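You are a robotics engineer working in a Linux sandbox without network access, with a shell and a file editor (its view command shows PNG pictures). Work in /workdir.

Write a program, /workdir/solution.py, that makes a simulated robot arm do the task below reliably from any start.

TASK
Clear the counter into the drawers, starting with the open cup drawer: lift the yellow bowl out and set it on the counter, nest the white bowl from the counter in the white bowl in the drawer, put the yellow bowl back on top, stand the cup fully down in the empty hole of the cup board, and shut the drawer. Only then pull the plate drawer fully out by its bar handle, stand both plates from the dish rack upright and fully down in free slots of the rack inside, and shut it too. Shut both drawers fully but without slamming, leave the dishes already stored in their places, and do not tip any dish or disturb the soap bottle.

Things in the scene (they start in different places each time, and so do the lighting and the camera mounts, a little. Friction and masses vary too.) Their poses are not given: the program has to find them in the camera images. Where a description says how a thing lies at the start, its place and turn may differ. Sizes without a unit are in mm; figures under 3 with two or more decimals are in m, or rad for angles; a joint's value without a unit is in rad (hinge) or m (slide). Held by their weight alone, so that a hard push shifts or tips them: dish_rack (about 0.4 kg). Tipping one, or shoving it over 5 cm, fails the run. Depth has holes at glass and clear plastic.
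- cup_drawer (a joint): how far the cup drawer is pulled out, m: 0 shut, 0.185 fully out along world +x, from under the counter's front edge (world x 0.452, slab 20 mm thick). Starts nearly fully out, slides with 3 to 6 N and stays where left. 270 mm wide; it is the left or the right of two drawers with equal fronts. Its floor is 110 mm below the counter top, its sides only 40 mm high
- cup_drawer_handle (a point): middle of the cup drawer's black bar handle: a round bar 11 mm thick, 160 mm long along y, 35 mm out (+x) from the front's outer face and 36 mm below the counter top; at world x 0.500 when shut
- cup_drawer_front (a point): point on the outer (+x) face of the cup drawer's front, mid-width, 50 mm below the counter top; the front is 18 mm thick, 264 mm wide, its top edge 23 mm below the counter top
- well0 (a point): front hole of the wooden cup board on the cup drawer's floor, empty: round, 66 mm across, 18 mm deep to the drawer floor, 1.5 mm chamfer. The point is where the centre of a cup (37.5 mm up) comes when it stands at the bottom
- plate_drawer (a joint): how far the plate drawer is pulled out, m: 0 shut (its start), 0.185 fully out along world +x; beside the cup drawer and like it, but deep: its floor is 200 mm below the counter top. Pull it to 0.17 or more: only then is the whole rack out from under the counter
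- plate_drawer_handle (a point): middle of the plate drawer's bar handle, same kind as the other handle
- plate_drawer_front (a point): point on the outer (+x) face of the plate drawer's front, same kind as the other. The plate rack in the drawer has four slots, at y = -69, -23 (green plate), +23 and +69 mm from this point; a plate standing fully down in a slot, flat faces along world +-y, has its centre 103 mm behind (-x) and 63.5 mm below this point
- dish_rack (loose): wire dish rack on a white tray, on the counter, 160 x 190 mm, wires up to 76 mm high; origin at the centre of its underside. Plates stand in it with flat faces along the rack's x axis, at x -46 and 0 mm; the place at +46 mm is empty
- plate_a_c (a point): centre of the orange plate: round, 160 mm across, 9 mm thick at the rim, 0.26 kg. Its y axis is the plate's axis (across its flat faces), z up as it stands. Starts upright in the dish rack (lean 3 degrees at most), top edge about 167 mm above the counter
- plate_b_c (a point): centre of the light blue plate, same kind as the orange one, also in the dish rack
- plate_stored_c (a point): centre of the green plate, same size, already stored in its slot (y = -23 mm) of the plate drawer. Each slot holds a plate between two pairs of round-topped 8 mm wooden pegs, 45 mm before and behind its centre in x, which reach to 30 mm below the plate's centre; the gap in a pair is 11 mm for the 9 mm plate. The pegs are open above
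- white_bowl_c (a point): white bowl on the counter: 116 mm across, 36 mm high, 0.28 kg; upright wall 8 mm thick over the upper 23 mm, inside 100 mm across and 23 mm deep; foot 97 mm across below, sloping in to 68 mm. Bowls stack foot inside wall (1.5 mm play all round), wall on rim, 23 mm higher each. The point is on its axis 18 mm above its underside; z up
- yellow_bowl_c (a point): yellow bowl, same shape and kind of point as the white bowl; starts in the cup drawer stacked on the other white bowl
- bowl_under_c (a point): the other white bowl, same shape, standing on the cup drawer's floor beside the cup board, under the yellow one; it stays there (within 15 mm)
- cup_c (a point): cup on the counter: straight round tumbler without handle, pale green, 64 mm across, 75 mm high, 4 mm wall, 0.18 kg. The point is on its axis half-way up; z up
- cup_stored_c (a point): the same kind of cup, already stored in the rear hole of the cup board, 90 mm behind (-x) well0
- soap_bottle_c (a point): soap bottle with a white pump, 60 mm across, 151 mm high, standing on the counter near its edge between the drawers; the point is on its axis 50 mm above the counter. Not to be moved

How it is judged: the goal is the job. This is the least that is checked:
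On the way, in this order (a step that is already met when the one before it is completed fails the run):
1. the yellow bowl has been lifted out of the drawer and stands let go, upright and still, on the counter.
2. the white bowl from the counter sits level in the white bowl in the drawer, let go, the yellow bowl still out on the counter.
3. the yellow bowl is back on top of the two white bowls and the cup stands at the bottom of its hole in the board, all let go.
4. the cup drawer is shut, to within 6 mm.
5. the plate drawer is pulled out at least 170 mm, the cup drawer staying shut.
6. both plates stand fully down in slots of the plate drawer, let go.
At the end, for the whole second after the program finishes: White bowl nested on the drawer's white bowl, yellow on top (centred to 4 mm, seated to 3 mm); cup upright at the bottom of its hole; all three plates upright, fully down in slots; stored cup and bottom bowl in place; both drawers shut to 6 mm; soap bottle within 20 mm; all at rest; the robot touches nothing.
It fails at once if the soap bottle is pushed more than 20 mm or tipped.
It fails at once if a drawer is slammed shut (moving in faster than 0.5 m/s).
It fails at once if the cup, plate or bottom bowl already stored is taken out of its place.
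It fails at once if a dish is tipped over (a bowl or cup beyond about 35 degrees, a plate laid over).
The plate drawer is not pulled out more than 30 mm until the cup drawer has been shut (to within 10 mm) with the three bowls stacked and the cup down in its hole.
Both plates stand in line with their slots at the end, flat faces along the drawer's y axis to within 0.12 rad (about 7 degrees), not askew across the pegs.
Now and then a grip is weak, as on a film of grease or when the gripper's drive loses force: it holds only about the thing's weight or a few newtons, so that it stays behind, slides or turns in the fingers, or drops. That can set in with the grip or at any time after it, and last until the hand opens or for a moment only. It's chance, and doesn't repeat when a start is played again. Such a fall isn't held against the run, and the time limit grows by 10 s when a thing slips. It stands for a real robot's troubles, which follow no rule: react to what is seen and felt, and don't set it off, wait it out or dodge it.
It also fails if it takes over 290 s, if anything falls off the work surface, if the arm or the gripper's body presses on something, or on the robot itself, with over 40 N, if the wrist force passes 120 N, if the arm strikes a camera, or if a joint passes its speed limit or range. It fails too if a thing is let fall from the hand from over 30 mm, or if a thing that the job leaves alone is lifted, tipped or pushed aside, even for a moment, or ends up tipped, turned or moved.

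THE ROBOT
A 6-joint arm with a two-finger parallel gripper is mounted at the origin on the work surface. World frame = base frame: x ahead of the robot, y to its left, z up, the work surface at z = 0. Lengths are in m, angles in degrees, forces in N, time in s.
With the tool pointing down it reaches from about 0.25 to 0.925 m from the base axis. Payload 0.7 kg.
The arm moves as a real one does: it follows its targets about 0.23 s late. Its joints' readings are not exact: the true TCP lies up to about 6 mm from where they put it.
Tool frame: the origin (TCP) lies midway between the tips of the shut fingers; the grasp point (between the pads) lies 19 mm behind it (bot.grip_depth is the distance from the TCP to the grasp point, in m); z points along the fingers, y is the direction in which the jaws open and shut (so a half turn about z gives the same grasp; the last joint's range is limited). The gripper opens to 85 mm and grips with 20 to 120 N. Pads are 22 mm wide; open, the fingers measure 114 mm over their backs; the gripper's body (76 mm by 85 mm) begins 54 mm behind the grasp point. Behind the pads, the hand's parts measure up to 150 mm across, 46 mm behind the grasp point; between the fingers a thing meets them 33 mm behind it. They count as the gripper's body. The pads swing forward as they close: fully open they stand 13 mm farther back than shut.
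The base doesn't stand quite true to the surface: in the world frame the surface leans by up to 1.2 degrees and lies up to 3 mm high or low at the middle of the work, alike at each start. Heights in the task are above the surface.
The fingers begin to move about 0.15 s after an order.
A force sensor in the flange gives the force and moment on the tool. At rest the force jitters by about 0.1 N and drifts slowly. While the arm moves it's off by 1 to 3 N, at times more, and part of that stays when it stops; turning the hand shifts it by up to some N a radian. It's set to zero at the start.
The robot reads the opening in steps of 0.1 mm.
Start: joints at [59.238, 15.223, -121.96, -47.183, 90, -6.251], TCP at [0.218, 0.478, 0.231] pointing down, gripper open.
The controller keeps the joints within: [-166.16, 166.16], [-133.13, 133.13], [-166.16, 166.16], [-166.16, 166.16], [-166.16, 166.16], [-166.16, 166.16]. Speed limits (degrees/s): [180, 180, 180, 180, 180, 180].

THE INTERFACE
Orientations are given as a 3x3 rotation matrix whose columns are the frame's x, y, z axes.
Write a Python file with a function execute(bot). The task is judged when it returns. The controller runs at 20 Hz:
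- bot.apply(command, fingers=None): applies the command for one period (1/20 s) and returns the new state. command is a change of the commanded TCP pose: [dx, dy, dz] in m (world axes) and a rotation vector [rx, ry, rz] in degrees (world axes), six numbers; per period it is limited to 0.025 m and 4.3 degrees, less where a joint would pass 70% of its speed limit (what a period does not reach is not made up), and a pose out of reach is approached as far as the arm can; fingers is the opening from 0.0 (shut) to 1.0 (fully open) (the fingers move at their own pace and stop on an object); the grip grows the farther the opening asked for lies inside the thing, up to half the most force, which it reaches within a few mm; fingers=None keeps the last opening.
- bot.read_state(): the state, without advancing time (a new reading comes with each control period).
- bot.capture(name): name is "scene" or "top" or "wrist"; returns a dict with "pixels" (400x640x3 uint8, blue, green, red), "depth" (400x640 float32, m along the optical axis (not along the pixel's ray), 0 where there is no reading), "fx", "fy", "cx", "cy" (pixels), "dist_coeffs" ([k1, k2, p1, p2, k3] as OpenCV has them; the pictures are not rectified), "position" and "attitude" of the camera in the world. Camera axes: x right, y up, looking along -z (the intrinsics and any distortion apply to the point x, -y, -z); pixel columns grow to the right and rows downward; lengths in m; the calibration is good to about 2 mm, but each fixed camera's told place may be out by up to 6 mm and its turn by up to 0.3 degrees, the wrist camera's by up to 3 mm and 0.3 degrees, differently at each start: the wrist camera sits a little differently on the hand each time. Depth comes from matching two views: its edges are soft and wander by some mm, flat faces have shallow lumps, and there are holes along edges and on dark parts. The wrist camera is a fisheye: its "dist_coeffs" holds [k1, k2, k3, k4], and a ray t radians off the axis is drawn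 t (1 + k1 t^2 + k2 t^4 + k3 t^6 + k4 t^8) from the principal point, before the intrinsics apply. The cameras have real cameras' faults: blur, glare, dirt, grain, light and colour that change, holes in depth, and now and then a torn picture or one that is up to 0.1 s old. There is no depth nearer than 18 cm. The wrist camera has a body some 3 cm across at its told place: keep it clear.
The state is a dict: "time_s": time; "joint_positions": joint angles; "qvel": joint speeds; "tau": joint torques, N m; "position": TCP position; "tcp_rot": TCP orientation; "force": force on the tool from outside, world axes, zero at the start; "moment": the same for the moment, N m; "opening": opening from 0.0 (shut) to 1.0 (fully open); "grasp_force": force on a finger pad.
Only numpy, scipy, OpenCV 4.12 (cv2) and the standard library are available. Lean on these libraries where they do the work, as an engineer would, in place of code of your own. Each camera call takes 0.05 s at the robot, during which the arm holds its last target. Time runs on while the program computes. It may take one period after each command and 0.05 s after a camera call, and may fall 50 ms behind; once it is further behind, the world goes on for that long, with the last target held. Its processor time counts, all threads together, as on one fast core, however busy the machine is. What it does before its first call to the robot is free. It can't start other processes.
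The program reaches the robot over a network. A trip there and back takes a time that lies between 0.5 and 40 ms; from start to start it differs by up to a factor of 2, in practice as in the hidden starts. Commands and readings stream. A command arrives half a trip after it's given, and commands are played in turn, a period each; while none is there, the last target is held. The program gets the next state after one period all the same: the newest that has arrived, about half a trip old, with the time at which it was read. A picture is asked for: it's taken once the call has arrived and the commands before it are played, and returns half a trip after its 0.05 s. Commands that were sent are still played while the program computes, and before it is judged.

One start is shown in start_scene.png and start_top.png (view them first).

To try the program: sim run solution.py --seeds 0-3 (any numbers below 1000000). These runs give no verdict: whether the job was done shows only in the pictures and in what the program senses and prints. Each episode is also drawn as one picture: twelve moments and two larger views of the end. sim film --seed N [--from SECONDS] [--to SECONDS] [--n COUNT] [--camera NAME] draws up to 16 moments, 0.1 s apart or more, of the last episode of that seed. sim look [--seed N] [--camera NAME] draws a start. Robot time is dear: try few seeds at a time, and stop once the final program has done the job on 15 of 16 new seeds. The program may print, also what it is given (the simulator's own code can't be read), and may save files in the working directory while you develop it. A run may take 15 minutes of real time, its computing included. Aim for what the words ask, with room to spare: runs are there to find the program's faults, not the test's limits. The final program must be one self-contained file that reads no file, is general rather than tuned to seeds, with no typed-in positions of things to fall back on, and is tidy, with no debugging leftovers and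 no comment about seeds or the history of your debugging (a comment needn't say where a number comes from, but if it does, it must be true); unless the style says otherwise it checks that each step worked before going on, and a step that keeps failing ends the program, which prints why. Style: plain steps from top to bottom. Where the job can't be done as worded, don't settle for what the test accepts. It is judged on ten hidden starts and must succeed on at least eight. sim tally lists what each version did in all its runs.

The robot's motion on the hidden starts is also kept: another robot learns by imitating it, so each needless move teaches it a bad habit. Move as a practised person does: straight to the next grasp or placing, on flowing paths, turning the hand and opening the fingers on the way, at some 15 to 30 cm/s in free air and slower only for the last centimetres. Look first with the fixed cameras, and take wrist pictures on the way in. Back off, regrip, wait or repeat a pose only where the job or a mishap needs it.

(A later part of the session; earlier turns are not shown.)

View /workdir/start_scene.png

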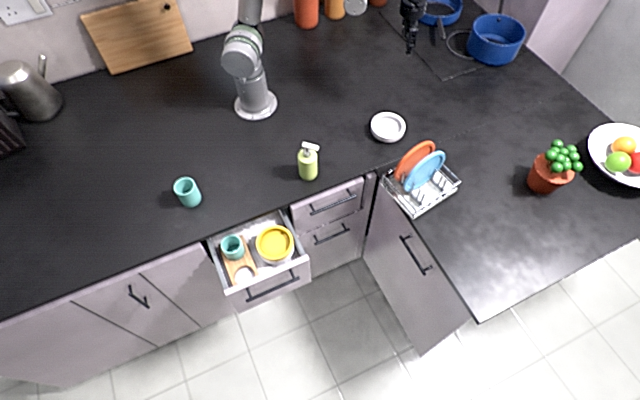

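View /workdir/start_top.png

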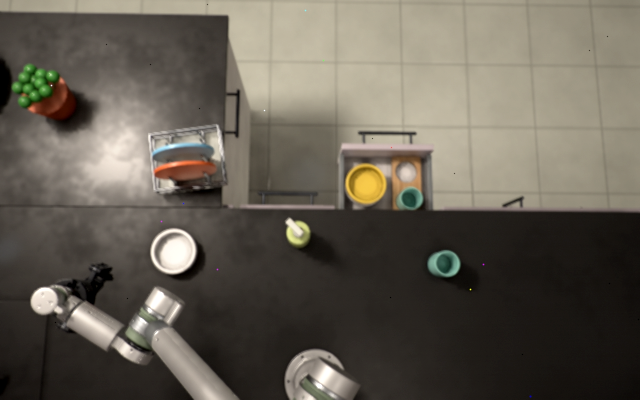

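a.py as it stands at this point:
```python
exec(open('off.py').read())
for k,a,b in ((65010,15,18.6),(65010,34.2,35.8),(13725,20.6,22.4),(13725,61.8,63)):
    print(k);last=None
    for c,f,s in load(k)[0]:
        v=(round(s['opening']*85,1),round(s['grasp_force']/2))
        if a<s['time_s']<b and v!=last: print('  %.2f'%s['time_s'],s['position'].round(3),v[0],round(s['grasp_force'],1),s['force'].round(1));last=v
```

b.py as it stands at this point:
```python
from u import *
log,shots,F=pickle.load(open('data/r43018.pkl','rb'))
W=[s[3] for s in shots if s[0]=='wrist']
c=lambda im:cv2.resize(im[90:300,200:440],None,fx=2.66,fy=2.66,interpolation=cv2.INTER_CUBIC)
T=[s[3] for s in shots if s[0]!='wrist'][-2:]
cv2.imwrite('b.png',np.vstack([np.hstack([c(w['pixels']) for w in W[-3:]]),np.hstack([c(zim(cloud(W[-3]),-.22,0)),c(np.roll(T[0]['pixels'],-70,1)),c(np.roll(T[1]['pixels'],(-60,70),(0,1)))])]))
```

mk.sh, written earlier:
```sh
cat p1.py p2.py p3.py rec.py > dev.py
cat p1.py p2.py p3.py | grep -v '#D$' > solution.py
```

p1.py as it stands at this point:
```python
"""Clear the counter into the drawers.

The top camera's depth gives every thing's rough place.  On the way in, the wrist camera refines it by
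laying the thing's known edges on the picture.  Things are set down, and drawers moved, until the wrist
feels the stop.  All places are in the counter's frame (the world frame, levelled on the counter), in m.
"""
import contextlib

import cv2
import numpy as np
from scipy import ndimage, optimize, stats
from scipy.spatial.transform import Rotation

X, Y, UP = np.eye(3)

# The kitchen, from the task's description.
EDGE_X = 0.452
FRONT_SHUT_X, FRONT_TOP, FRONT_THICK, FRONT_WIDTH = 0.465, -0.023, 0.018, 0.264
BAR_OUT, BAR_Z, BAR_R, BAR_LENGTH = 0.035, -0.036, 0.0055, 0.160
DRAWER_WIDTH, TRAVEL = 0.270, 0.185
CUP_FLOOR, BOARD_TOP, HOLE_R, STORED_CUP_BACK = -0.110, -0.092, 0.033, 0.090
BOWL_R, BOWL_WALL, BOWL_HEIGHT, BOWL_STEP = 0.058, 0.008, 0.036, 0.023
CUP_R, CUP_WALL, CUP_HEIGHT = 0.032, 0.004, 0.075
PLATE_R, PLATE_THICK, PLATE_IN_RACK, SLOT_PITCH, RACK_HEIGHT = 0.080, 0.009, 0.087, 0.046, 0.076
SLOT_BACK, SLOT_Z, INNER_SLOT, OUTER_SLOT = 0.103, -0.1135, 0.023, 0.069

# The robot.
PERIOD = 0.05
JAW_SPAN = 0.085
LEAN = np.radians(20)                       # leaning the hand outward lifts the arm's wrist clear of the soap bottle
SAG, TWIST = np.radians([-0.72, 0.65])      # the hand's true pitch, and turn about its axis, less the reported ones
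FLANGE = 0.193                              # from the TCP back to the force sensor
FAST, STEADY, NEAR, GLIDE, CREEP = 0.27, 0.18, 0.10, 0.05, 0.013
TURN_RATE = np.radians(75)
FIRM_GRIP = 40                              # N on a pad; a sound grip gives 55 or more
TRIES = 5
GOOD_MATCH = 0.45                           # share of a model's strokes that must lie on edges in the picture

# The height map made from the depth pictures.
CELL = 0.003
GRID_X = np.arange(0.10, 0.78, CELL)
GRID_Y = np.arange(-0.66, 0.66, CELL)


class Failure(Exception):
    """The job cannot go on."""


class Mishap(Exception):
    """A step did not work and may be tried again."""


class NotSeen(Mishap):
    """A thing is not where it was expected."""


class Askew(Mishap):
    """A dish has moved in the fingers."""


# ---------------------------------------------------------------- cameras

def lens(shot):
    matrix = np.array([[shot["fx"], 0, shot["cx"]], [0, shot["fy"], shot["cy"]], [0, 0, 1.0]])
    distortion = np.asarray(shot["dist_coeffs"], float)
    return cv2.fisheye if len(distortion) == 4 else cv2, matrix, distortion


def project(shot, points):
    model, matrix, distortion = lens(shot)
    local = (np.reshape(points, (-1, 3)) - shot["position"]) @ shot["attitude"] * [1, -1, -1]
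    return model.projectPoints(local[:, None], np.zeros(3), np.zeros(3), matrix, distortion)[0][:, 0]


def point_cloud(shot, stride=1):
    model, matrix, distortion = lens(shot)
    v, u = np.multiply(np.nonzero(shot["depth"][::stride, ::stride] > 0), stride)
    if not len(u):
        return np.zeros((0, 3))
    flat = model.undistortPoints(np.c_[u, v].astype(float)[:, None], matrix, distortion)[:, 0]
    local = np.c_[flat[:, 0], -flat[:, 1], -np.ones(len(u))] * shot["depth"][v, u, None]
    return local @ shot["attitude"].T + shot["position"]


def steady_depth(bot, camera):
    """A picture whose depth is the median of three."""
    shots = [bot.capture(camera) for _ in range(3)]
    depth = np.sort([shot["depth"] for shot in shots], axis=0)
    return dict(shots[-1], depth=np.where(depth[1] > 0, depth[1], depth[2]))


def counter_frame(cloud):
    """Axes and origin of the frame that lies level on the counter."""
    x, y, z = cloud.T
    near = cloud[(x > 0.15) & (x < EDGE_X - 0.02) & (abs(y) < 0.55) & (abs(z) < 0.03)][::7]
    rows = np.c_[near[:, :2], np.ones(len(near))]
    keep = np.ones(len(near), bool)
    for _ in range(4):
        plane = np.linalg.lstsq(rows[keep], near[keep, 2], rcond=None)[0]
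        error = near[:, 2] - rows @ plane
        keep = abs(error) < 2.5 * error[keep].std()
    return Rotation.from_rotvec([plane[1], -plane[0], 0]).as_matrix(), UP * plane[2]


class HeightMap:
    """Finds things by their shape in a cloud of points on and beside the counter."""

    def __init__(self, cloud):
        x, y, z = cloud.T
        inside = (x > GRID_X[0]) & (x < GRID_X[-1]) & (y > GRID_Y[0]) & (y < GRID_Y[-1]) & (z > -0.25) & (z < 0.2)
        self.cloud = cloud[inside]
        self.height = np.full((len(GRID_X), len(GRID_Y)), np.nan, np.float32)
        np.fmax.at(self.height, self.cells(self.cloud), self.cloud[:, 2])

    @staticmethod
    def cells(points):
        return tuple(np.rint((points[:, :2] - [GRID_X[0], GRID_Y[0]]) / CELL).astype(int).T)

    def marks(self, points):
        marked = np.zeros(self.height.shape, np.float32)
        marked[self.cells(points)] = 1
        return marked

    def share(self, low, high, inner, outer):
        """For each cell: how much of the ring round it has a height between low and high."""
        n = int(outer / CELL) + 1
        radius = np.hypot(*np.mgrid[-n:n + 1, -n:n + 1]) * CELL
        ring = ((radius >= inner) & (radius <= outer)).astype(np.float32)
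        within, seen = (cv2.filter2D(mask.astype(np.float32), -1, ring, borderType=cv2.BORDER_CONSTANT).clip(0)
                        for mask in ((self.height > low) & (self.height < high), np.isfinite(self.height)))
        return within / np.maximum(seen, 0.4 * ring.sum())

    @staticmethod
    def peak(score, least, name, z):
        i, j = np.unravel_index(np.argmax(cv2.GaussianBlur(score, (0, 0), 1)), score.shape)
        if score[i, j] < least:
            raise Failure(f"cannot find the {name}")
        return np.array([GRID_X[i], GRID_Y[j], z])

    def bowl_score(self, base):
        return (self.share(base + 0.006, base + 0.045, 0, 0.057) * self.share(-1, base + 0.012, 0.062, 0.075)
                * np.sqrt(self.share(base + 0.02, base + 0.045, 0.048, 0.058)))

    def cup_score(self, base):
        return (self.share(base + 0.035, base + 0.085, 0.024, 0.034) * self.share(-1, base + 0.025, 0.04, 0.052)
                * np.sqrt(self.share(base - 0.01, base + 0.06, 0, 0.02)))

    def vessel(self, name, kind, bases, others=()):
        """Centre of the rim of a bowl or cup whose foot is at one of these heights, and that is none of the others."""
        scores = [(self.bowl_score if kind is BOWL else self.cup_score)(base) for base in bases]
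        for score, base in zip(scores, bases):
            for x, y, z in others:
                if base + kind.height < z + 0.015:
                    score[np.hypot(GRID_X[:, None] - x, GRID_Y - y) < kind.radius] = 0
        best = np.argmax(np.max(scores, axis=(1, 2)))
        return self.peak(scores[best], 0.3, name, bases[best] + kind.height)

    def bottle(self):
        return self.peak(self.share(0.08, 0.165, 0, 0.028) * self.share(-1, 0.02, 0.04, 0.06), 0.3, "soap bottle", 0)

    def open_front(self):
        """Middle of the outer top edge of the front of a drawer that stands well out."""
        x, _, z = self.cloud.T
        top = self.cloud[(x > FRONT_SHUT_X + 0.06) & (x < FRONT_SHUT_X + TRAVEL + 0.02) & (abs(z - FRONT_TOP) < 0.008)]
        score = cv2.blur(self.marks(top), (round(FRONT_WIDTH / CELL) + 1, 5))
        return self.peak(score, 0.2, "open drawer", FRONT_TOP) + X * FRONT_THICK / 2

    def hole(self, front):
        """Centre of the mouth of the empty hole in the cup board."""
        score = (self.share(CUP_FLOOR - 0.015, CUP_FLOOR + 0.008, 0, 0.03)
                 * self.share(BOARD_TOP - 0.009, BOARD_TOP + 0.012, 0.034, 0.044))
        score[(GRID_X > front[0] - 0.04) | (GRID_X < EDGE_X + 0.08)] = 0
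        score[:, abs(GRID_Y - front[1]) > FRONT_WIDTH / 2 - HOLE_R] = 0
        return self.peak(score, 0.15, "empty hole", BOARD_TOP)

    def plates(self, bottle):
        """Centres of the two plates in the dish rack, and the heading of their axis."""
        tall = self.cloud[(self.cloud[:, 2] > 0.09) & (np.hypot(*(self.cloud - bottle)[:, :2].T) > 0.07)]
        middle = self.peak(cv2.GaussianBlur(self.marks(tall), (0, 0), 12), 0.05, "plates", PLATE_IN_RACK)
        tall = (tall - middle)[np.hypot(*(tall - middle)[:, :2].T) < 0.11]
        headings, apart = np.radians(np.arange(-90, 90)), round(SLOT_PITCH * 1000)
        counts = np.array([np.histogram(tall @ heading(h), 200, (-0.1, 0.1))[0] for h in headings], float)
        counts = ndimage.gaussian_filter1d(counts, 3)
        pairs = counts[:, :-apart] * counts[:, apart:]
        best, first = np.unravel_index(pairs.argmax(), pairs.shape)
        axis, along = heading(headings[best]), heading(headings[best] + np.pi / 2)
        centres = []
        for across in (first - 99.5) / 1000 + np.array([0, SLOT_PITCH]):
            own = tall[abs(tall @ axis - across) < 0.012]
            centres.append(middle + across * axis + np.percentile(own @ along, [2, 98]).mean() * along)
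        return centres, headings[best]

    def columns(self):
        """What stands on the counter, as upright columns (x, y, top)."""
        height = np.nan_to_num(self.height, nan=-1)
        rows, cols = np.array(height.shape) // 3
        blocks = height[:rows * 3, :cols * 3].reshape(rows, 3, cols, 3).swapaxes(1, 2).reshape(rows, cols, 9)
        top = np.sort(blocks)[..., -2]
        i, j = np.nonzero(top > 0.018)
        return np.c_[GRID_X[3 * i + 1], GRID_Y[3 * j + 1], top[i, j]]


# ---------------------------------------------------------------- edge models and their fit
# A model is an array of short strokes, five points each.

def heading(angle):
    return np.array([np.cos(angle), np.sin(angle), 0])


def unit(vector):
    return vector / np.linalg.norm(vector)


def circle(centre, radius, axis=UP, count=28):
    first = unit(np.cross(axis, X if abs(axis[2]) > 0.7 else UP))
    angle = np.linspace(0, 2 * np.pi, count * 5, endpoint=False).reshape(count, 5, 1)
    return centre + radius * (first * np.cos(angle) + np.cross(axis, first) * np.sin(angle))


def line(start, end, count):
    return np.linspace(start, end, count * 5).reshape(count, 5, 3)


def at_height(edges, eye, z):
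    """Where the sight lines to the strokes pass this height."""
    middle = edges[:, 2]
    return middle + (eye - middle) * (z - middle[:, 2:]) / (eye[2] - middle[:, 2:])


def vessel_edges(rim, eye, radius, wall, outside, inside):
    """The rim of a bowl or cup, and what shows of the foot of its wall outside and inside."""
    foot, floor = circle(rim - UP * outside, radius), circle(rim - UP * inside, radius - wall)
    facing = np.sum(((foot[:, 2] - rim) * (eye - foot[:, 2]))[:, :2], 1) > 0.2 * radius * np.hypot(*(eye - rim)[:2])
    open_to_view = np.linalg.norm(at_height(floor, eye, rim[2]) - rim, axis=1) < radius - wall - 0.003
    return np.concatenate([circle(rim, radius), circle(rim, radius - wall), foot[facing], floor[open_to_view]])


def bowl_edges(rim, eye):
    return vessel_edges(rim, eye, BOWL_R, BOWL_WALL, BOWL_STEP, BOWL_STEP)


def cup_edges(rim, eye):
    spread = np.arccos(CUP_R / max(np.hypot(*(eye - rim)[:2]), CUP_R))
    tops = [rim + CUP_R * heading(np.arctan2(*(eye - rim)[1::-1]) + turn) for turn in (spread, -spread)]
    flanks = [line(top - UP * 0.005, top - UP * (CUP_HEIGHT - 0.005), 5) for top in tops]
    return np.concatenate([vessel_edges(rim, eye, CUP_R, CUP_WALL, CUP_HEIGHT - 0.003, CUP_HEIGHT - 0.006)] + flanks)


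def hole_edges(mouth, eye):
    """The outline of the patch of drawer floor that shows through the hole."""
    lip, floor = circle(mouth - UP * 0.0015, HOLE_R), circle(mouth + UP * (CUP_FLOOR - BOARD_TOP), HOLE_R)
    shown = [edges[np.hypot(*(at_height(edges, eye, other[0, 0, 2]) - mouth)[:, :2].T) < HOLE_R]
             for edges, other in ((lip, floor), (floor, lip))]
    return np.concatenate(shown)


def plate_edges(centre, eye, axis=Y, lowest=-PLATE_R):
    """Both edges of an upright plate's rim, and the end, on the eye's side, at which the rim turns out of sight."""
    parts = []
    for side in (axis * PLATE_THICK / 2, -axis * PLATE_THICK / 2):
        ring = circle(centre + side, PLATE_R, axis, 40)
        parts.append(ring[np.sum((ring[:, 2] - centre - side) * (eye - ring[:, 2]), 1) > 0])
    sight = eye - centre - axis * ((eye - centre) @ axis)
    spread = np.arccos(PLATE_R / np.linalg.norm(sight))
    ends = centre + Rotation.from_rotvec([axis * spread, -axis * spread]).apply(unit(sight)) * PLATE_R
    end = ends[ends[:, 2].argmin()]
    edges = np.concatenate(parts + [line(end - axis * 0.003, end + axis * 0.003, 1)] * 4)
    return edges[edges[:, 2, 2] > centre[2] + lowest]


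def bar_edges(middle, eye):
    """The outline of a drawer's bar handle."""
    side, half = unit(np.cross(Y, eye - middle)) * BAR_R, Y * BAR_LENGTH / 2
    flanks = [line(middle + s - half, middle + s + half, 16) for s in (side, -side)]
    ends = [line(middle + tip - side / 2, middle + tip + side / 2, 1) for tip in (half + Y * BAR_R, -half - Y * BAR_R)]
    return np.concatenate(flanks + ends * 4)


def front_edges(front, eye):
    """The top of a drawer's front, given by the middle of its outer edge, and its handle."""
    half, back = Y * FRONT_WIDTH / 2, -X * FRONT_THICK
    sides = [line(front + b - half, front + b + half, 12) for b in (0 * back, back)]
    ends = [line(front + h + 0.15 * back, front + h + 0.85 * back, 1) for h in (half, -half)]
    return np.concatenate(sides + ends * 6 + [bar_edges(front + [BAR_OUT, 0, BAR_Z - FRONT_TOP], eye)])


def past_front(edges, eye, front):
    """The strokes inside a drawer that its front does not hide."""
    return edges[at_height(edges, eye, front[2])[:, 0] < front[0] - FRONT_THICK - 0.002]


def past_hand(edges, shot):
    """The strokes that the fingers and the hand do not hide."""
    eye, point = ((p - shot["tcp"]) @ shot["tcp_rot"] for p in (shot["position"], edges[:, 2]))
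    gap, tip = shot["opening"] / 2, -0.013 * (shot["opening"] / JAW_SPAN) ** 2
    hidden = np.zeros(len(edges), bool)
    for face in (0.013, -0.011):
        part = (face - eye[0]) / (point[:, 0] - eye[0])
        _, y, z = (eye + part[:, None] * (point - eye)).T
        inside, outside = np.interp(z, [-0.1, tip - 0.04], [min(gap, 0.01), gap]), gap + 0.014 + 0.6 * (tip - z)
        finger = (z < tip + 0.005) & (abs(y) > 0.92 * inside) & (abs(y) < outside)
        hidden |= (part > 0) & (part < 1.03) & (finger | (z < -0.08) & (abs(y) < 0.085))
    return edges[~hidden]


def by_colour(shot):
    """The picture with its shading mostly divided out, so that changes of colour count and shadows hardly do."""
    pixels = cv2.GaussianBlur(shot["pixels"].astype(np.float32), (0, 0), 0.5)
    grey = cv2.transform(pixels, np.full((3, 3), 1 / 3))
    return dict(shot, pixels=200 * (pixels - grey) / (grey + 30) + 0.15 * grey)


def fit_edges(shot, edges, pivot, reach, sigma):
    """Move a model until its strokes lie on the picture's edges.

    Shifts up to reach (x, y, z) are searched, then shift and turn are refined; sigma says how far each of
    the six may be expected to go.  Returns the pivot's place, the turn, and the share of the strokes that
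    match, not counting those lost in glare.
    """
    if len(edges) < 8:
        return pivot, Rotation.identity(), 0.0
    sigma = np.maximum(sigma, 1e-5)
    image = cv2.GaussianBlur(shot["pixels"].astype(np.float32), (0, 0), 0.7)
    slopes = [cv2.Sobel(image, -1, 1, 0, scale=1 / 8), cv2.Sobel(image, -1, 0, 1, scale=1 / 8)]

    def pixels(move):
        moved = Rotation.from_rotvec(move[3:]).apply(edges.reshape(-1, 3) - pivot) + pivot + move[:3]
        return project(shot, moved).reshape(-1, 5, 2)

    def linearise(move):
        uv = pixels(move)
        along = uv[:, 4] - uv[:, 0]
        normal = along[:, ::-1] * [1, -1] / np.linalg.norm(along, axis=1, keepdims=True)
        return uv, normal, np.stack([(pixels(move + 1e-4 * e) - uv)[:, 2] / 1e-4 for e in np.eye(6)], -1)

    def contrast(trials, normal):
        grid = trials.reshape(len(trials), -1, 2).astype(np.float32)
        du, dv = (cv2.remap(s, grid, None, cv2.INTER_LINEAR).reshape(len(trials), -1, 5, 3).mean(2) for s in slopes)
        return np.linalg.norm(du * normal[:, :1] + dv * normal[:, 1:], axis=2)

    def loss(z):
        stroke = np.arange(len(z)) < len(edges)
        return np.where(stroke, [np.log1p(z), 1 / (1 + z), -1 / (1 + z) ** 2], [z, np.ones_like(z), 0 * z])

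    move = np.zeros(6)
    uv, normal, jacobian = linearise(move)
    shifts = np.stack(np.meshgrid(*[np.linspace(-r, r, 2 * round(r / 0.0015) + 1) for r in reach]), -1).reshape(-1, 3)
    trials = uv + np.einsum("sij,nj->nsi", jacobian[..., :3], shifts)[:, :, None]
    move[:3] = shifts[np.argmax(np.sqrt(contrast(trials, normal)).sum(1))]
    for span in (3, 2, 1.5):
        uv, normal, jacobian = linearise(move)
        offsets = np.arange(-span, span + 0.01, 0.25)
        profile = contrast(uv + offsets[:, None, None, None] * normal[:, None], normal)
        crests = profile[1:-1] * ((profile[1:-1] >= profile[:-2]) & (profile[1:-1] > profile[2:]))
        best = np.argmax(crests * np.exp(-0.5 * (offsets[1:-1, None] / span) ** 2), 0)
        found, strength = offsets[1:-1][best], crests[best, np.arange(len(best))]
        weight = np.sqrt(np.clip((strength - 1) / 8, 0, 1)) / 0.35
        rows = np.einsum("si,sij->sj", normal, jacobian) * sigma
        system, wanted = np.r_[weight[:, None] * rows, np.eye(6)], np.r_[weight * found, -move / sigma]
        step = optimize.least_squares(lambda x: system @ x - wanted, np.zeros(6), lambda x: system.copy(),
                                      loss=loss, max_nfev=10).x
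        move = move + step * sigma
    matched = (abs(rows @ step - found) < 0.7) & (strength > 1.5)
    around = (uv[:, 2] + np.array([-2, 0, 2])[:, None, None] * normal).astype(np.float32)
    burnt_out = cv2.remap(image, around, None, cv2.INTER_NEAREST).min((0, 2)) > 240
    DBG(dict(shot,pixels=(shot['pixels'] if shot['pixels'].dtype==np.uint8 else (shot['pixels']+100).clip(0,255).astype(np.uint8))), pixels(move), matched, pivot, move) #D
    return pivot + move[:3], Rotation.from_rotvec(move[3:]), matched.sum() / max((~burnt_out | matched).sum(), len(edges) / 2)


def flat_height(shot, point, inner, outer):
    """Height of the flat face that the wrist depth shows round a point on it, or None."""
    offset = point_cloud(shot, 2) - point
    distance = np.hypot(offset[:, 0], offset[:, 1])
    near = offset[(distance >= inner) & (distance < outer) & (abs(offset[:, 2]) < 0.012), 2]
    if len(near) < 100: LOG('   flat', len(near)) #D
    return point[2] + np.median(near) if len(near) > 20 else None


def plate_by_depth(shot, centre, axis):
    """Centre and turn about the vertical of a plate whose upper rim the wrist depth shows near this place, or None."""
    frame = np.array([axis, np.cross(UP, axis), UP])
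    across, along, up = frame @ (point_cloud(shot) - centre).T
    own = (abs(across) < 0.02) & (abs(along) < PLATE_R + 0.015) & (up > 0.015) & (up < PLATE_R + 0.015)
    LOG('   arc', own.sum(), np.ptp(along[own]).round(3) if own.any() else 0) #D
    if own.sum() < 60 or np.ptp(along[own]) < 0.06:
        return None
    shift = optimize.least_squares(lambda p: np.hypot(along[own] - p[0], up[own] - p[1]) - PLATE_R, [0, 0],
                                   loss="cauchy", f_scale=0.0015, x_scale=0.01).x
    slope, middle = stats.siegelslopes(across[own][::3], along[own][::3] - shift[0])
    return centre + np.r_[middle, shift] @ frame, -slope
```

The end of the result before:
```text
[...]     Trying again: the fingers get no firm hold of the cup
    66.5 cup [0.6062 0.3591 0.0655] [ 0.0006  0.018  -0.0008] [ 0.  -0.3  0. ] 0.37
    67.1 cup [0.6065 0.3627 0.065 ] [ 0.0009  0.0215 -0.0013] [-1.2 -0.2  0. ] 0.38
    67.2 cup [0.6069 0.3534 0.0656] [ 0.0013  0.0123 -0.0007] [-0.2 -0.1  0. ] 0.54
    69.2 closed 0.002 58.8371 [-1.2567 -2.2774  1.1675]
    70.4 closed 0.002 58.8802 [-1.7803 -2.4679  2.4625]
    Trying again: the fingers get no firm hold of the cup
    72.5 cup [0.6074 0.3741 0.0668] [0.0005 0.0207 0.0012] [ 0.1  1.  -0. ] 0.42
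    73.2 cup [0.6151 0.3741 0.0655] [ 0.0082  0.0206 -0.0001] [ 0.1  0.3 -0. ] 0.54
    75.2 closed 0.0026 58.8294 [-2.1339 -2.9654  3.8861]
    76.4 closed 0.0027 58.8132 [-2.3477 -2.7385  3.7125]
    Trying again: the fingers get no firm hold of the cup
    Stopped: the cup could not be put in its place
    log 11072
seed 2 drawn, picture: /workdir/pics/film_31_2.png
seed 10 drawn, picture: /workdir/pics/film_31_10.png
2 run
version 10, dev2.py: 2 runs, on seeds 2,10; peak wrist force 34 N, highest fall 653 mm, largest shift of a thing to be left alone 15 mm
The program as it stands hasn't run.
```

```bash
cd /workdir; cat > a.py <<'E'
exec(open('off.py').read())
src=open('p1.py').read();src=src[src.index("def fit_edges"):src.index("def flat_height")]
src=src.replace("    DBG(","    S.append((abs(rows@step-found),strength,burnt_out,np.median(contrast(trials,normal)),np.percentile(contrast(uv+np.arange(-12,13,2.)[:,None,None,None]*normal[:,None],normal),35)));0 and DBG(")
exec(src);S=[];R=[];rng=np.random.default_rng(0)
for k in (47852,34327,13725,25062,49793,42249,65010,97692,57432):
    W=levelled(k);log,shots,F=load(k)
    for f in F:
        c=[w for w in W if w['t']<=f[5]+.01]
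        if not c or f[2].mean()<.46 and k==97692: continue
        w=c[-1];p=f[3]+f[4][:3];e=w['position']
        if abs(w['pixels'].astype(int)-f[0]['pixels']).mean()>3: continue
        best=None
        for name,m in (('bowl',bowl_edges),('cup',cup_edges),('bar',bar_edges),('front',front_edges)):
            E=m(p,e)
            if name=='bowl' and np.linalg.norm(e-p)>.19 and w['opening']<.012: continue
            uv=project(w,E[:,2]);d=np.linalg.norm(f[1][:,2,None]-uv,axis=2).min(1).mean()
            if d<3 and (best is None or d<best[0]): best=d,name,m
        if not best: continue
        _,name,m=best
        for neg in (0,1):
            g=p+neg*heading(rng.uniform(0,7))*rng.uniform(.035,.09)
            E=past_hand(m(g,e),w)
            if name=='cup' and p[2]<0: E=past_front(E,e,p+[.063,0,.012])
            if len(E)<8 or neg and name in('bar','front') and abs((g-p)[0])<.03: continue
            r=.012 if neg else .003
            fit_edges(w,E,g,(r,r,.003),[.005,.005,.003,.03,.03,0]);R.append((k,round(f[5],1),name,neg,S[-1]))
pickle.dump(R,open('R.pkl','wb'))
E
python3 a.py; cat > b.py <<'E'
import pickle,numpy as np
R=pickle.load(open('R.pkl','rb'))
def M(s,tol,a,b):
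    r,st,bo,_,n=s;m=(r<tol)&(st>np.maximum(a,b*n));return m.sum()/max((~bo|m).sum(),len(r)/2)
for tol,a,b in [(.7,1.5,0),(.7,2,2),(.7,2,3),(.5,2,3),(.5,2,2),(.5,1.5,2.5),(.4,1.5,2.5),(.5,3,3)]:
    print(tol,a,b,end=': ')
    for name in ('bowl','cup','bar','front'):
        P=[M(r[4],tol,a,b) for r in R if r[2]==name and not r[3]];N=[M(r[4],tol,a,b) for r in R if r[2]==name and r[3]]
        print(name,np.percentile(P,[0,5,50]).round(2),np.percentile(N,[50,95,100]).round(2),end=' ')
    print()
print(sorted((round(M(r[4],.5,1.5,2.5),2),*r[:3]) for r in R if not r[3])[:14])
E
python3 b.py; cat > c.py <<'E'
exec(open('off.py').read())
for c,f,s in load(97692)[0]:
    if 25.3<s['time_s']<27: print('  %.2f'%s['time_s'],s['position'].round(3),round(s['opening']*85,1),round(s['grasp_force'],1),s['force'].round(1))
E
python3 c.py
```

```text
0.7 1.5 0: bowl [0.4  0.54 0.77] [0.42 0.61 0.67] cup [0.61 0.67 0.81] [0.45 0.6  0.6 ] bar [0.59 0.68 1.  ] [0.69 0.87 0.9 ] front [0.8  0.82 0.89] [0.68 0.79 0.79] 
0.7 2 2: bowl [0.33 0.44 0.74] [0.28 0.46 0.52] cup [0.58 0.66 0.81] [0.27 0.47 0.52] bar [0.59 0.67 1.  ] [0.6  0.61 0.62] front [0.8  0.82 0.89] [0.51 0.62 0.67] 
0.7 2 3: bowl [0.3 0.4 0.7] [0.22 0.4  0.52] cup [0.49 0.63 0.81] [0.22 0.44 0.45] bar [0.59 0.67 0.97] [0.54 0.59 0.6 ] front [0.8  0.82 0.89] [0.45 0.51 0.55] 
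0.5 2 3: bowl [0.24 0.33 0.63] [0.19 0.35 0.52] cup [0.43 0.52 0.7 ] [0.2  0.36 0.38] bar [0.59 0.63 0.89] [0.46 0.57 0.57] front [0.76 0.77 0.83] [0.4  0.48 0.51] 
0.5 2 2: bowl [0.29 0.39 0.65] [0.23 0.39 0.52] cup [0.49 0.55 0.7 ] [0.23 0.39 0.41] bar [0.59 0.63 0.89] [0.56 0.59 0.6 ] front [0.78 0.78 0.83] [0.47 0.6  0.64] 
0.5 1.5 2.5: bowl [0.27 0.35 0.65] [0.21 0.39 0.52] cup [0.48 0.53 0.7 ] [0.22 0.36 0.41] bar [0.59 0.63 0.89] [0.46 0.57 0.57] front [0.78 0.78 0.83] [0.43 0.5  0.51] 
0.4 1.5 2.5: bowl [0.22 0.28 0.57] [0.19 0.37 0.52] cup [0.41 0.5  0.63] [0.19 0.36 0.38] bar [0.59 0.61 0.85] [0.38 0.56 0.56] front [0.68 0.7  0.78] [0.4  0.48 0.49] 
0.5 3 3: bowl [0.24 0.33 0.63] [0.19 0.34 0.52] cup [0.43 0.52 0.7 ] [0.2  0.36 0.36] bar [0.59 0.63 0.89] [0.46 0.57 0.57] front [0.76 0.77 0.83] [0.4  0.48 0.51] 
[(np.float64(0.27), 97692, 33.0, 'bowl'), (np.float64(0.27), 97692, 50.5, 'bowl'), (np.float64(0.29), 13725, 22.0, 'bowl'), (np.float64(0.3), 65010, 18.3, 'bowl'), (np.float64(0.3), 97692, 50.5, 'bowl'), (np.float64(0.35), 97692, 50.5, 'bowl'), (np.float64(0.42), 57432, 2.9, 'bowl'), (np.float64(0.44), 13725, 17.1, 'bowl'), (np.float64(0.44), 25062, 17.4, 'bowl'), (np.float64(0.44), 57432, 22.6, 'bowl'), (np.float64(0.44), 97692, 35.5, 'bowl'), (np.float64(0.45), 97692, 3.5, 'bowl'), (np.float64(0.48), 47852, 34.1, 'cup'), (np.float64(0.48), 49793, 14.7, 'bowl')]
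  25.32 [ 0.345 -0.355  0.02 ] 7.7 39.2 [1.8 0.2 2.5]
  25.37 [ 0.345 -0.355  0.02 ] 7.0 56.1 [0.5 1.2 2. ]
  25.42 [ 0.345 -0.355  0.02 ] 7.0 56.2 [0.4 1.3 2.1]
  25.47 [ 0.345 -0.355  0.02 ] 7.0 56.2 [0.4 1.2 2. ]
  25.52 [ 0.345 -0.355  0.02 ] 6.9 59.1 [1.9 1.2 1.6]
  25.57 [ 0.345 -0.355  0.02 ] 6.9 58.5 [1.6 1.8 1.2]
  25.62 [ 0.345 -0.355  0.02 ] 6.9 58.3 [1.7 1.7 1.4]
  25.67 [ 0.345 -0.355  0.02 ] 7.0 54.9 [1.6 1.4 0.9]
  25.72 [ 0.345 -0.355  0.02 ] 7.5 41.4 [1.4 1.6 1.3]
  25.77 [ 0.345 -0.355  0.02 ] 7.5 40.2 [2.  0.6 3.1]
  25.82 [ 0.345 -0.354  0.02 ] 7.5 39.4 [ 1.3  1.2 -0.4]
  25.87 [ 0.344 -0.354  0.021] 7.5 36.2 [ 1.6  1.7 -1.5]
  25.92 [ 0.344 -0.353  0.024] 7.5 31.0 [ 1.   1.2 -1. ]
  25.97 [ 0.344 -0.353  0.027] 7.5 23.6 [ 1.5  1.5 -1. ]
  26.02 [ 0.344 -0.354  0.031] 7.1 22.8 [0.4 1.9 0.4]
  26.07 [ 0.344 -0.354  0.034] 6.2 35.7 [ 0.9  2.4 -0.8]
  26.12 [ 0.344 -0.354  0.036] 5.8 39.3 [ 0.9  1.7 -1.3]
  26.17 [ 0.344 -0.354  0.036] 5.6 39.2 [ 1.1  1.5 -0.9]
  26.22 [ 0.344 -0.354  0.036] 5.6 39.2 [ 0.9  1.4 -1.5]
  26.27 [ 0.344 -0.354  0.036] 5.6 39.2 [ 1.1  1.2 -1.3]
  26.32 [ 0.345 -0.354  0.036] 5.6 39.2 [ 0.7  1.5 -1.1]
  26.37 [ 0.345 -0.354  0.035] 5.6 39.2 [ 0.9  0.9 -0.2]
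  26.42 [ 0.345 -0.355  0.034] 5.6 43.3 [ 0.  -0.3  8.3]
  26.47 [ 0.346 -0.356  0.032] 5.6 45.8 [1.2 0.1 7.4]
  26.52 [ 0.346 -0.356  0.03 ] 5.6 48.0 [ 1.1 -0.5  8.7]
  26.57 [ 0.346 -0.356  0.028] 5.6 44.7 [ 1.8 -0.6  6.8]
  26.62 [ 0.346 -0.355  0.027] 2.8 0.9 [2.  3.4 1.7]
  26.67 [ 0.345 -0.355  0.027] 0.1 0.9 [1.5 0.1 1.2]
  26.72 [ 0.345 -0.354  0.027] 6.0 0.5 [1.3 2.3 1.1]
  26.77 [ 0.344 -0.354  0.028] 13.4 0.7 [1.3 2.2 2. ]
  26.82 [ 0.345 -0.354  0.029] 20.8 0.8 [1.  2.5 1.9]
  26.98 [ 0.345 -0.354  0.031] 28.0 1.0 [0.7 2.3 1.9]
```

```bash
cd /workdir; cat p1.py
```

```bash
cd /workdir; cat p2.py
```

```bash
cd /workdir; cat p3.py
```

```bash
cd /workdir; cat mk.sh rec.py off.py inj.py fits.py; sim tally; ls
```

```text
"""Clear the counter into the drawers.

The top camera's depth gives every thing's rough place.  On the way in, the wrist camera refines it by
laying the thing's known edges on the picture.  Things are set down, and drawers moved, until the wrist
feels the stop.  All places are in the counter's frame (the world frame, levelled on the counter), in m.
"""
import contextlib

import cv2
import numpy as np
from scipy import ndimage, optimize, stats
from scipy.spatial.transform import Rotation

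X, Y, UP = np.eye(3)

# The kitchen, from the task's description.
EDGE_X = 0.452
FRONT_SHUT_X, FRONT_TOP, FRONT_THICK, FRONT_WIDTH = 0.465, -0.023, 0.018, 0.264
BAR_OUT, BAR_Z, BAR_R, BAR_LENGTH = 0.035, -0.036, 0.0055, 0.160
DRAWER_WIDTH, TRAVEL = 0.270, 0.185
CUP_FLOOR, BOARD_TOP, HOLE_R, STORED_CUP_BACK = -0.110, -0.092, 0.033, 0.090
BOWL_R, BOWL_WALL, BOWL_HEIGHT, BOWL_STEP = 0.058, 0.008, 0.036, 0.023
CUP_R, CUP_WALL, CUP_HEIGHT = 0.032, 0.004, 0.075
PLATE_R, PLATE_THICK, PLATE_IN_RACK, SLOT_PITCH, RACK_HEIGHT = 0.080, 0.009, 0.087, 0.046, 0.076
SLOT_BACK, SLOT_Z, INNER_SLOT, OUTER_SLOT = 0.103, -0.1135, 0.023, 0.069

# The robot.
PERIOD = 0.05
JAW_SPAN = 0.085
LEAN = np.radians(20)                       # leaning the hand outward lifts the arm's wrist clear of the soap bottle
SAG, TWIST = np.radians([-0.72, 0.65])      # the hand's true pitch, and turn about its axis, less the reported ones
FLANGE = 0.193                              # from the TCP back to the force sensor
FAST, STEADY, NEAR, GLIDE, CREEP = 0.27, 0.18, 0.10, 0.05, 0.013
TURN_RATE = np.radians(75)
FIRM_GRIP = 40                              # N on a pad; a sound grip gives 55 or more
TRIES = 5
GOOD_MATCH = 0.45                           # share of a model's strokes that must lie on edges in the picture

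# The height map made from the depth pictures.
CELL = 0.003
GRID_X = np.arange(0.10, 0.78, CELL)
GRID_Y = np.arange(-0.66, 0.66, CELL)


class Failure(Exception):
    """The job cannot go on."""


class Mishap(Exception):
    """A step did not work and may be tried again."""


class NotSeen(Mishap):
    """A thing is not where it was expected."""


class Askew(Mishap):
    """A dish has moved in the fingers."""


# ---------------------------------------------------------------- cameras

def lens(shot):
    matrix = np.array([[shot["fx"], 0, shot["cx"]], [0, shot["fy"], shot["cy"]], [0, 0, 1.0]])
    distortion = np.asarray(shot["dist_coeffs"], float)
    return cv2.fisheye if len(distortion) == 4 else cv2, matrix, distortion


def project(shot, points):
    model, matrix, distortion = lens(shot)
    local = (np.reshape(points, (-1, 3)) - shot["position"]) @ shot["attitude"] * [1, -1, -1]
    return model.projectPoints(local[:, None], np.zeros(3), np.zeros(3), matrix, distortion)[0][:, 0]


def point_cloud(shot, stride=1):
    model, matrix, distortion = lens(shot)
    v, u = np.multiply(np.nonzero(shot["depth"][::stride, ::stride] > 0), stride)
    if not len(u):
        return np.zeros((0, 3))
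    flat = model.undistortPoints(np.c_[u, v].astype(float)[:, None], matrix, distortion)[:, 0]
    local = np.c_[flat[:, 0], -flat[:, 1], -np.ones(len(u))] * shot["depth"][v, u, None]
    return local @ shot["attitude"].T + shot["position"]


def steady_depth(bot, camera):
    """A picture whose depth is the median of three."""
    shots = [bot.capture(camera) for _ in range(3)]
    depth = np.sort([shot["depth"] for shot in shots], axis=0)
    return dict(shots[-1], depth=np.where(depth[1] > 0, depth[1], depth[2]))


def counter_frame(cloud):
    """Axes and origin of the frame that lies level on the counter."""
    x, y, z = cloud.T
    near = cloud[(x > 0.15) & (x < EDGE_X - 0.02) & (abs(y) < 0.55) & (abs(z) < 0.03)][::7]
    rows = np.c_[near[:, :2], np.ones(len(near))]
    keep = np.ones(len(near), bool)
    for _ in range(4):
        plane = np.linalg.lstsq(rows[keep], near[keep, 2], rcond=None)[0]
        error = near[:, 2] - rows @ plane
        keep = abs(error) < 2.5 * error[keep].std()
    return Rotation.from_rotvec([plane[1], -plane[0], 0]).as_matrix(), UP * plane[2]


class HeightMap:
    """Finds things by their shape in a cloud of points on and beside the counter."""

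    def __init__(self, cloud):
        x, y, z = cloud.T
        inside = (x > GRID_X[0]) & (x < GRID_X[-1]) & (y > GRID_Y[0]) & (y < GRID_Y[-1]) & (z > -0.25) & (z < 0.2)
        self.cloud = cloud[inside]
        self.height = np.full((len(GRID_X), len(GRID_Y)), np.nan, np.float32)
        np.fmax.at(self.height, self.cells(self.cloud), self.cloud[:, 2])

    @staticmethod
    def cells(points):
        return tuple(np.rint((points[:, :2] - [GRID_X[0], GRID_Y[0]]) / CELL).astype(int).T)

    def marks(self, points):
        marked = np.zeros(self.height.shape, np.float32)
        marked[self.cells(points)] = 1
        return marked

    def share(self, low, high, inner, outer):
        """For each cell: how much of the ring round it has a height between low and high."""
        n = int(outer / CELL) + 1
        radius = np.hypot(*np.mgrid[-n:n + 1, -n:n + 1]) * CELL
        ring = ((radius >= inner) & (radius <= outer)).astype(np.float32)
        within, seen = (cv2.filter2D(mask.astype(np.float32), -1, ring, borderType=cv2.BORDER_CONSTANT).clip(0)
                        for mask in ((self.height > low) & (self.height < high), np.isfinite(self.height)))
        return within / np.maximum(seen, 0.4 * ring.sum())

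    @staticmethod
    def peak(score, least, name, z):
        i, j = np.unravel_index(np.argmax(cv2.GaussianBlur(score, (0, 0), 1)), score.shape)
        if score[i, j] < least:
            raise Failure(f"cannot find the {name}")
        return np.array([GRID_X[i], GRID_Y[j], z])

    def bowl_score(self, base):
        return (self.share(base + 0.006, base + 0.045, 0, 0.057) * self.share(-1, base + 0.012, 0.062, 0.075)
                * np.sqrt(self.share(base + 0.02, base + 0.045, 0.048, 0.058)))

    def cup_score(self, base):
        return (self.share(base + 0.035, base + 0.085, 0.024, 0.034) * self.share(-1, base + 0.025, 0.04, 0.052)
                * np.sqrt(self.share(base - 0.01, base + 0.06, 0, 0.02)))

    def vessel(self, name, kind, bases, others=()):
        """Centre of the rim of a bowl or cup whose foot is at one of these heights, and that is none of the others."""
        scores = [(self.bowl_score if kind is BOWL else self.cup_score)(base) for base in bases]
        for score, base in zip(scores, bases):
            for x, y, z in others:
                if base + kind.height < z + 0.015:
                    score[np.hypot(GRID_X[:, None] - x, GRID_Y - y) < kind.radius] = 0
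        best = np.argmax(np.max(scores, axis=(1, 2)))
        return self.peak(scores[best], 0.3, name, bases[best] + kind.height)

    def bottle(self):
        return self.peak(self.share(0.08, 0.165, 0, 0.028) * self.share(-1, 0.02, 0.04, 0.06), 0.3, "soap bottle", 0)

    def open_front(self):
        """Middle of the outer top edge of the front of a drawer that stands well out."""
        x, _, z = self.cloud.T
        top = self.cloud[(x > FRONT_SHUT_X + 0.06) & (x < FRONT_SHUT_X + TRAVEL + 0.02) & (abs(z - FRONT_TOP) < 0.008)]
        score = cv2.blur(self.marks(top), (round(FRONT_WIDTH / CELL) + 1, 5))
        return self.peak(score, 0.2, "open drawer", FRONT_TOP) + X * FRONT_THICK / 2

    def hole(self, front):
        """Centre of the mouth of the empty hole in the cup board."""
        score = (self.share(CUP_FLOOR - 0.015, CUP_FLOOR + 0.008, 0, 0.03)
                 * self.share(BOARD_TOP - 0.009, BOARD_TOP + 0.012, 0.034, 0.044))
        score[(GRID_X > front[0] - 0.04) | (GRID_X < EDGE_X + 0.08)] = 0
        score[:, abs(GRID_Y - front[1]) > FRONT_WIDTH / 2 - HOLE_R] = 0
        return self.peak(score, 0.15, "empty hole", BOARD_TOP)

    def plates(self, bottle):
        """Centres of the two plates in the dish rack, and the heading of their axis."""
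        tall = self.cloud[(self.cloud[:, 2] > 0.09) & (np.hypot(*(self.cloud - bottle)[:, :2].T) > 0.07)]
        middle = self.peak(cv2.GaussianBlur(self.marks(tall), (0, 0), 12), 0.05, "plates", PLATE_IN_RACK)
        tall = (tall - middle)[np.hypot(*(tall - middle)[:, :2].T) < 0.11]
        headings, apart = np.radians(np.arange(-90, 90)), round(SLOT_PITCH * 1000)
        counts = np.array([np.histogram(tall @ heading(h), 200, (-0.1, 0.1))[0] for h in headings], float)
        counts = ndimage.gaussian_filter1d(counts, 3)
        pairs = counts[:, :-apart] * counts[:, apart:]
        best, first = np.unravel_index(pairs.argmax(), pairs.shape)
        axis, along = heading(headings[best]), heading(headings[best] + np.pi / 2)
        centres = []
        for across in (first - 99.5) / 1000 + np.array([0, SLOT_PITCH]):
            own = tall[abs(tall @ axis - across) < 0.012]
            centres.append(middle + across * axis + np.percentile(own @ along, [2, 98]).mean() * along)
        return centres, headings[best]

    def columns(self):
        """What stands on the counter, as upright columns (x, y, top)."""
        height = np.nan_to_num(self.height, nan=-1)
        rows, cols = np.array(height.shape) // 3
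        blocks = height[:rows * 3, :cols * 3].reshape(rows, 3, cols, 3).swapaxes(1, 2).reshape(rows, cols, 9)
        top = np.sort(blocks)[..., -2]
        i, j = np.nonzero(top > 0.018)
        return np.c_[GRID_X[3 * i + 1], GRID_Y[3 * j + 1], top[i, j]]


# ---------------------------------------------------------------- edge models and their fit
# A model is an array of short strokes, five points each.

def heading(angle):
    return np.array([np.cos(angle), np.sin(angle), 0])


def unit(vector):
    return vector / np.linalg.norm(vector)


def circle(centre, radius, axis=UP, count=28):
    first = unit(np.cross(axis, X if abs(axis[2]) > 0.7 else UP))
    angle = np.linspace(0, 2 * np.pi, count * 5, endpoint=False).reshape(count, 5, 1)
    return centre + radius * (first * np.cos(angle) + np.cross(axis, first) * np.sin(angle))


def line(start, end, count):
    return np.linspace(start, end, count * 5).reshape(count, 5, 3)


def at_height(edges, eye, z):
    """Where the sight lines to the strokes pass this height."""
    middle = edges[:, 2]
    return middle + (eye - middle) * (z - middle[:, 2:]) / (eye[2] - middle[:, 2:])


def vessel_edges(rim, eye, radius, wall, outside, inside):
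    """The rim of a bowl or cup, and what shows of the foot of its wall outside and inside."""
    foot, floor = circle(rim - UP * outside, radius), circle(rim - UP * inside, radius - wall)
    facing = np.sum(((foot[:, 2] - rim) * (eye - foot[:, 2]))[:, :2], 1) > 0.2 * radius * np.hypot(*(eye - rim)[:2])
    open_to_view = np.linalg.norm(at_height(floor, eye, rim[2]) - rim, axis=1) < radius - wall - 0.003
    return np.concatenate([circle(rim, radius), circle(rim, radius - wall), foot[facing], floor[open_to_view]])


def bowl_edges(rim, eye):
    return vessel_edges(rim, eye, BOWL_R, BOWL_WALL, BOWL_STEP, BOWL_STEP)


def cup_edges(rim, eye):
    spread = np.arccos(CUP_R / max(np.hypot(*(eye - rim)[:2]), CUP_R))
    tops = [rim + CUP_R * heading(np.arctan2(*(eye - rim)[1::-1]) + turn) for turn in (spread, -spread)]
    flanks = [line(top - UP * 0.005, top - UP * (CUP_HEIGHT - 0.005), 5) for top in tops]
    return np.concatenate([vessel_edges(rim, eye, CUP_R, CUP_WALL, CUP_HEIGHT - 0.003, CUP_HEIGHT - 0.006)] + flanks)


def hole_edges(mouth, eye):
    """The outline of the patch of drawer floor that shows through the hole."""
    lip, floor = circle(mouth - UP * 0.0015, HOLE_R), circle(mouth + UP * (CUP_FLOOR - BOARD_TOP), HOLE_R)
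    shown = [edges[np.hypot(*(at_height(edges, eye, other[0, 0, 2]) - mouth)[:, :2].T) < HOLE_R]
             for edges, other in ((lip, floor), (floor, lip))]
    return np.concatenate(shown)


def plate_edges(centre, eye, axis=Y, lowest=-PLATE_R):
    """Both edges of an upright plate's rim, and the end, on the eye's side, at which the rim turns out of sight."""
    parts = []
    for side in (axis * PLATE_THICK / 2, -axis * PLATE_THICK / 2):
        ring = circle(centre + side, PLATE_R, axis, 40)
        parts.append(ring[np.sum((ring[:, 2] - centre - side) * (eye - ring[:, 2]), 1) > 0])
    sight = eye - centre - axis * ((eye - centre) @ axis)
    spread = np.arccos(PLATE_R / np.linalg.norm(sight))
    ends = centre + Rotation.from_rotvec([axis * spread, -axis * spread]).apply(unit(sight)) * PLATE_R
    end = ends[ends[:, 2].argmin()]
    edges = np.concatenate(parts + [line(end - axis * 0.003, end + axis * 0.003, 1)] * 4)
    return edges[edges[:, 2, 2] > centre[2] + lowest]


def bar_edges(middle, eye):
    """The outline of a drawer's bar handle."""
    side, half = unit(np.cross(Y, eye - middle)) * BAR_R, Y * BAR_LENGTH / 2
    flanks = [line(middle + s - half, middle + s + half, 16) for s in (side, -side)]
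    ends = [line(middle + tip - side / 2, middle + tip + side / 2, 1) for tip in (half + Y * BAR_R, -half - Y * BAR_R)]
    return np.concatenate(flanks + ends * 4)


def front_edges(front, eye):
    """The top of a drawer's front, given by the middle of its outer edge, and its handle."""
    half, back = Y * FRONT_WIDTH / 2, -X * FRONT_THICK
    sides = [line(front + b - half, front + b + half, 12) for b in (0 * back, back)]
    ends = [line(front + h + 0.15 * back, front + h + 0.85 * back, 1) for h in (half, -half)]
    return np.concatenate(sides + ends * 6 + [bar_edges(front + [BAR_OUT, 0, BAR_Z - FRONT_TOP], eye)])


def past_front(edges, eye, front):
    """The strokes inside a drawer that its front does not hide."""
    return edges[at_height(edges, eye, front[2])[:, 0] < front[0] - FRONT_THICK - 0.002]


def past_hand(edges, shot):
    """The strokes that the fingers and the hand do not hide."""
    eye, point = ((p - shot["tcp"]) @ shot["tcp_rot"] for p in (shot["position"], edges[:, 2]))
    gap, tip = shot["opening"] / 2, -0.013 * (shot["opening"] / JAW_SPAN) ** 2
    hidden = np.zeros(len(edges), bool)
    for face in (0.013, -0.011):
        part = (face - eye[0]) / (point[:, 0] - eye[0])
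        _, y, z = (eye + part[:, None] * (point - eye)).T
        inside, outside = np.interp(z, [-0.1, tip - 0.04], [min(gap, 0.01), gap]), gap + 0.014 + 0.6 * (tip - z)
        finger = (z < tip + 0.005) & (abs(y) > 0.92 * inside) & (abs(y) < outside)
        hidden |= (part > 0) & (part < 1.03) & (finger | (z < -0.08) & (abs(y) < 0.085))
    return edges[~hidden]


def by_colour(shot):
    """The picture with its shading mostly divided out, so that changes of colour count and shadows hardly do."""
    pixels = cv2.GaussianBlur(shot["pixels"].astype(np.float32), (0, 0), 0.5)
    grey = cv2.transform(pixels, np.full((3, 3), 1 / 3))
    return dict(shot, pixels=200 * (pixels - grey) / (grey + 30) + 0.15 * grey)


def fit_edges(shot, edges, pivot, reach, sigma):
    """Move a model until its strokes lie on the picture's edges.

    Shifts up to reach (x, y, z) are searched, then shift and turn are refined; sigma says how far each of
    the six may be expected to go.  Returns the pivot's place, the turn, and the share of the strokes that
    match, not counting those lost in glare.
    """
    if len(edges) < 8:
        return pivot, Rotation.identity(), 0.0
    sigma = np.maximum(sigma, 1e-5)
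    image = cv2.GaussianBlur(shot["pixels"].astype(np.float32), (0, 0), 0.7)
    slopes = [cv2.Sobel(image, -1, 1, 0, scale=1 / 8), cv2.Sobel(image, -1, 0, 1, scale=1 / 8)]

    def pixels(move):
        moved = Rotation.from_rotvec(move[3:]).apply(edges.reshape(-1, 3) - pivot) + pivot + move[:3]
        return project(shot, moved).reshape(-1, 5, 2)

    def linearise(move):
        uv = pixels(move)
        along = uv[:, 4] - uv[:, 0]
        normal = along[:, ::-1] * [1, -1] / np.linalg.norm(along, axis=1, keepdims=True)
        return uv, normal, np.stack([(pixels(move + 1e-4 * e) - uv)[:, 2] / 1e-4 for e in np.eye(6)], -1)

    def contrast(trials, normal):
        grid = trials.reshape(len(trials), -1, 2).astype(np.float32)
        du, dv = (cv2.remap(s, grid, None, cv2.INTER_LINEAR).reshape(len(trials), -1, 5, 3).mean(2) for s in slopes)
        return np.linalg.norm(du * normal[:, :1] + dv * normal[:, 1:], axis=2)

    def loss(z):
        stroke = np.arange(len(z)) < len(edges)
        return np.where(stroke, [np.log1p(z), 1 / (1 + z), -1 / (1 + z) ** 2], [z, np.ones_like(z), 0 * z])

    move = np.zeros(6)
    uv, normal, jacobian = linearise(move)
    shifts = np.stack(np.meshgrid(*[np.linspace(-r, r, 2 * round(r / 0.0015) + 1) for r in reach]), -1).reshape(-1, 3)
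    trials = uv + np.einsum("sij,nj->nsi", jacobian[..., :3], shifts)[:, :, None]
    move[:3] = shifts[np.argmax(np.sqrt(contrast(trials, normal)).sum(1))]
    for span in (3, 2, 1.5):
        uv, normal, jacobian = linearise(move)
        offsets = np.arange(-span, span + 0.01, 0.25)
        profile = contrast(uv + offsets[:, None, None, None] * normal[:, None], normal)
        crests = profile[1:-1] * ((profile[1:-1] >= profile[:-2]) & (profile[1:-1] > profile[2:]))
        best = np.argmax(crests * np.exp(-0.5 * (offsets[1:-1, None] / span) ** 2), 0)
        found, strength = offsets[1:-1][best], crests[best, np.arange(len(best))]
        weight = np.sqrt(np.clip((strength - 1) / 8, 0, 1)) / 0.35
        rows = np.einsum("si,sij->sj", normal, jacobian) * sigma
        system, wanted = np.r_[weight[:, None] * rows, np.eye(6)], np.r_[weight * found, -move / sigma]
        step = optimize.least_squares(lambda x: system @ x - wanted, np.zeros(6), lambda x: system.copy(),
                                      loss=loss, max_nfev=10).x
        move = move + step * sigma
    matched = (abs(rows @ step - found) < 0.7) & (strength > 1.5)
    around = (uv[:, 2] + np.array([-2, 0, 2])[:, None, None] * normal).astype(np.float32)
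    burnt_out = cv2.remap(image, around, None, cv2.INTER_NEAREST).min((0, 2)) > 240
    DBG(dict(shot,pixels=(shot['pixels'] if shot['pixels'].dtype==np.uint8 else (shot['pixels']+100).clip(0,255).astype(np.uint8))), pixels(move), matched, pivot, move) #D
    return pivot + move[:3], Rotation.from_rotvec(move[3:]), matched.sum() / max((~burnt_out | matched).sum(), len(edges) / 2)


def flat_height(shot, point, inner, outer):
    """Height of the flat face that the wrist depth shows round a point on it, or None."""
    offset = point_cloud(shot, 2) - point
    distance = np.hypot(offset[:, 0], offset[:, 1])
    near = offset[(distance >= inner) & (distance < outer) & (abs(offset[:, 2]) < 0.012), 2]
    if len(near) < 100: LOG('   flat', len(near)) #D
    return point[2] + np.median(near) if len(near) > 20 else None


def plate_by_depth(shot, centre, axis):
    """Centre and turn about the vertical of a plate whose upper rim the wrist depth shows near this place, or None."""
    frame = np.array([axis, np.cross(UP, axis), UP])
    across, along, up = frame @ (point_cloud(shot) - centre).T
    own = (abs(across) < 0.02) & (abs(along) < PLATE_R + 0.015) & (up > 0.015) & (up < PLATE_R + 0.015)
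    LOG('   arc', own.sum(), np.ptp(along[own]).round(3) if own.any() else 0) #D
    if own.sum() < 60 or np.ptp(along[own]) < 0.06:
        return None
    shift = optimize.least_squares(lambda p: np.hypot(along[own] - p[0], up[own] - p[1]) - PLATE_R, [0, 0],
                                   loss="cauchy", f_scale=0.0015, x_scale=0.01).x
    slope, middle = stats.siegelslopes(across[own][::3], along[own][::3] - shift[0])
    return centre + np.r_[middle, shift] @ frame, -slope
```

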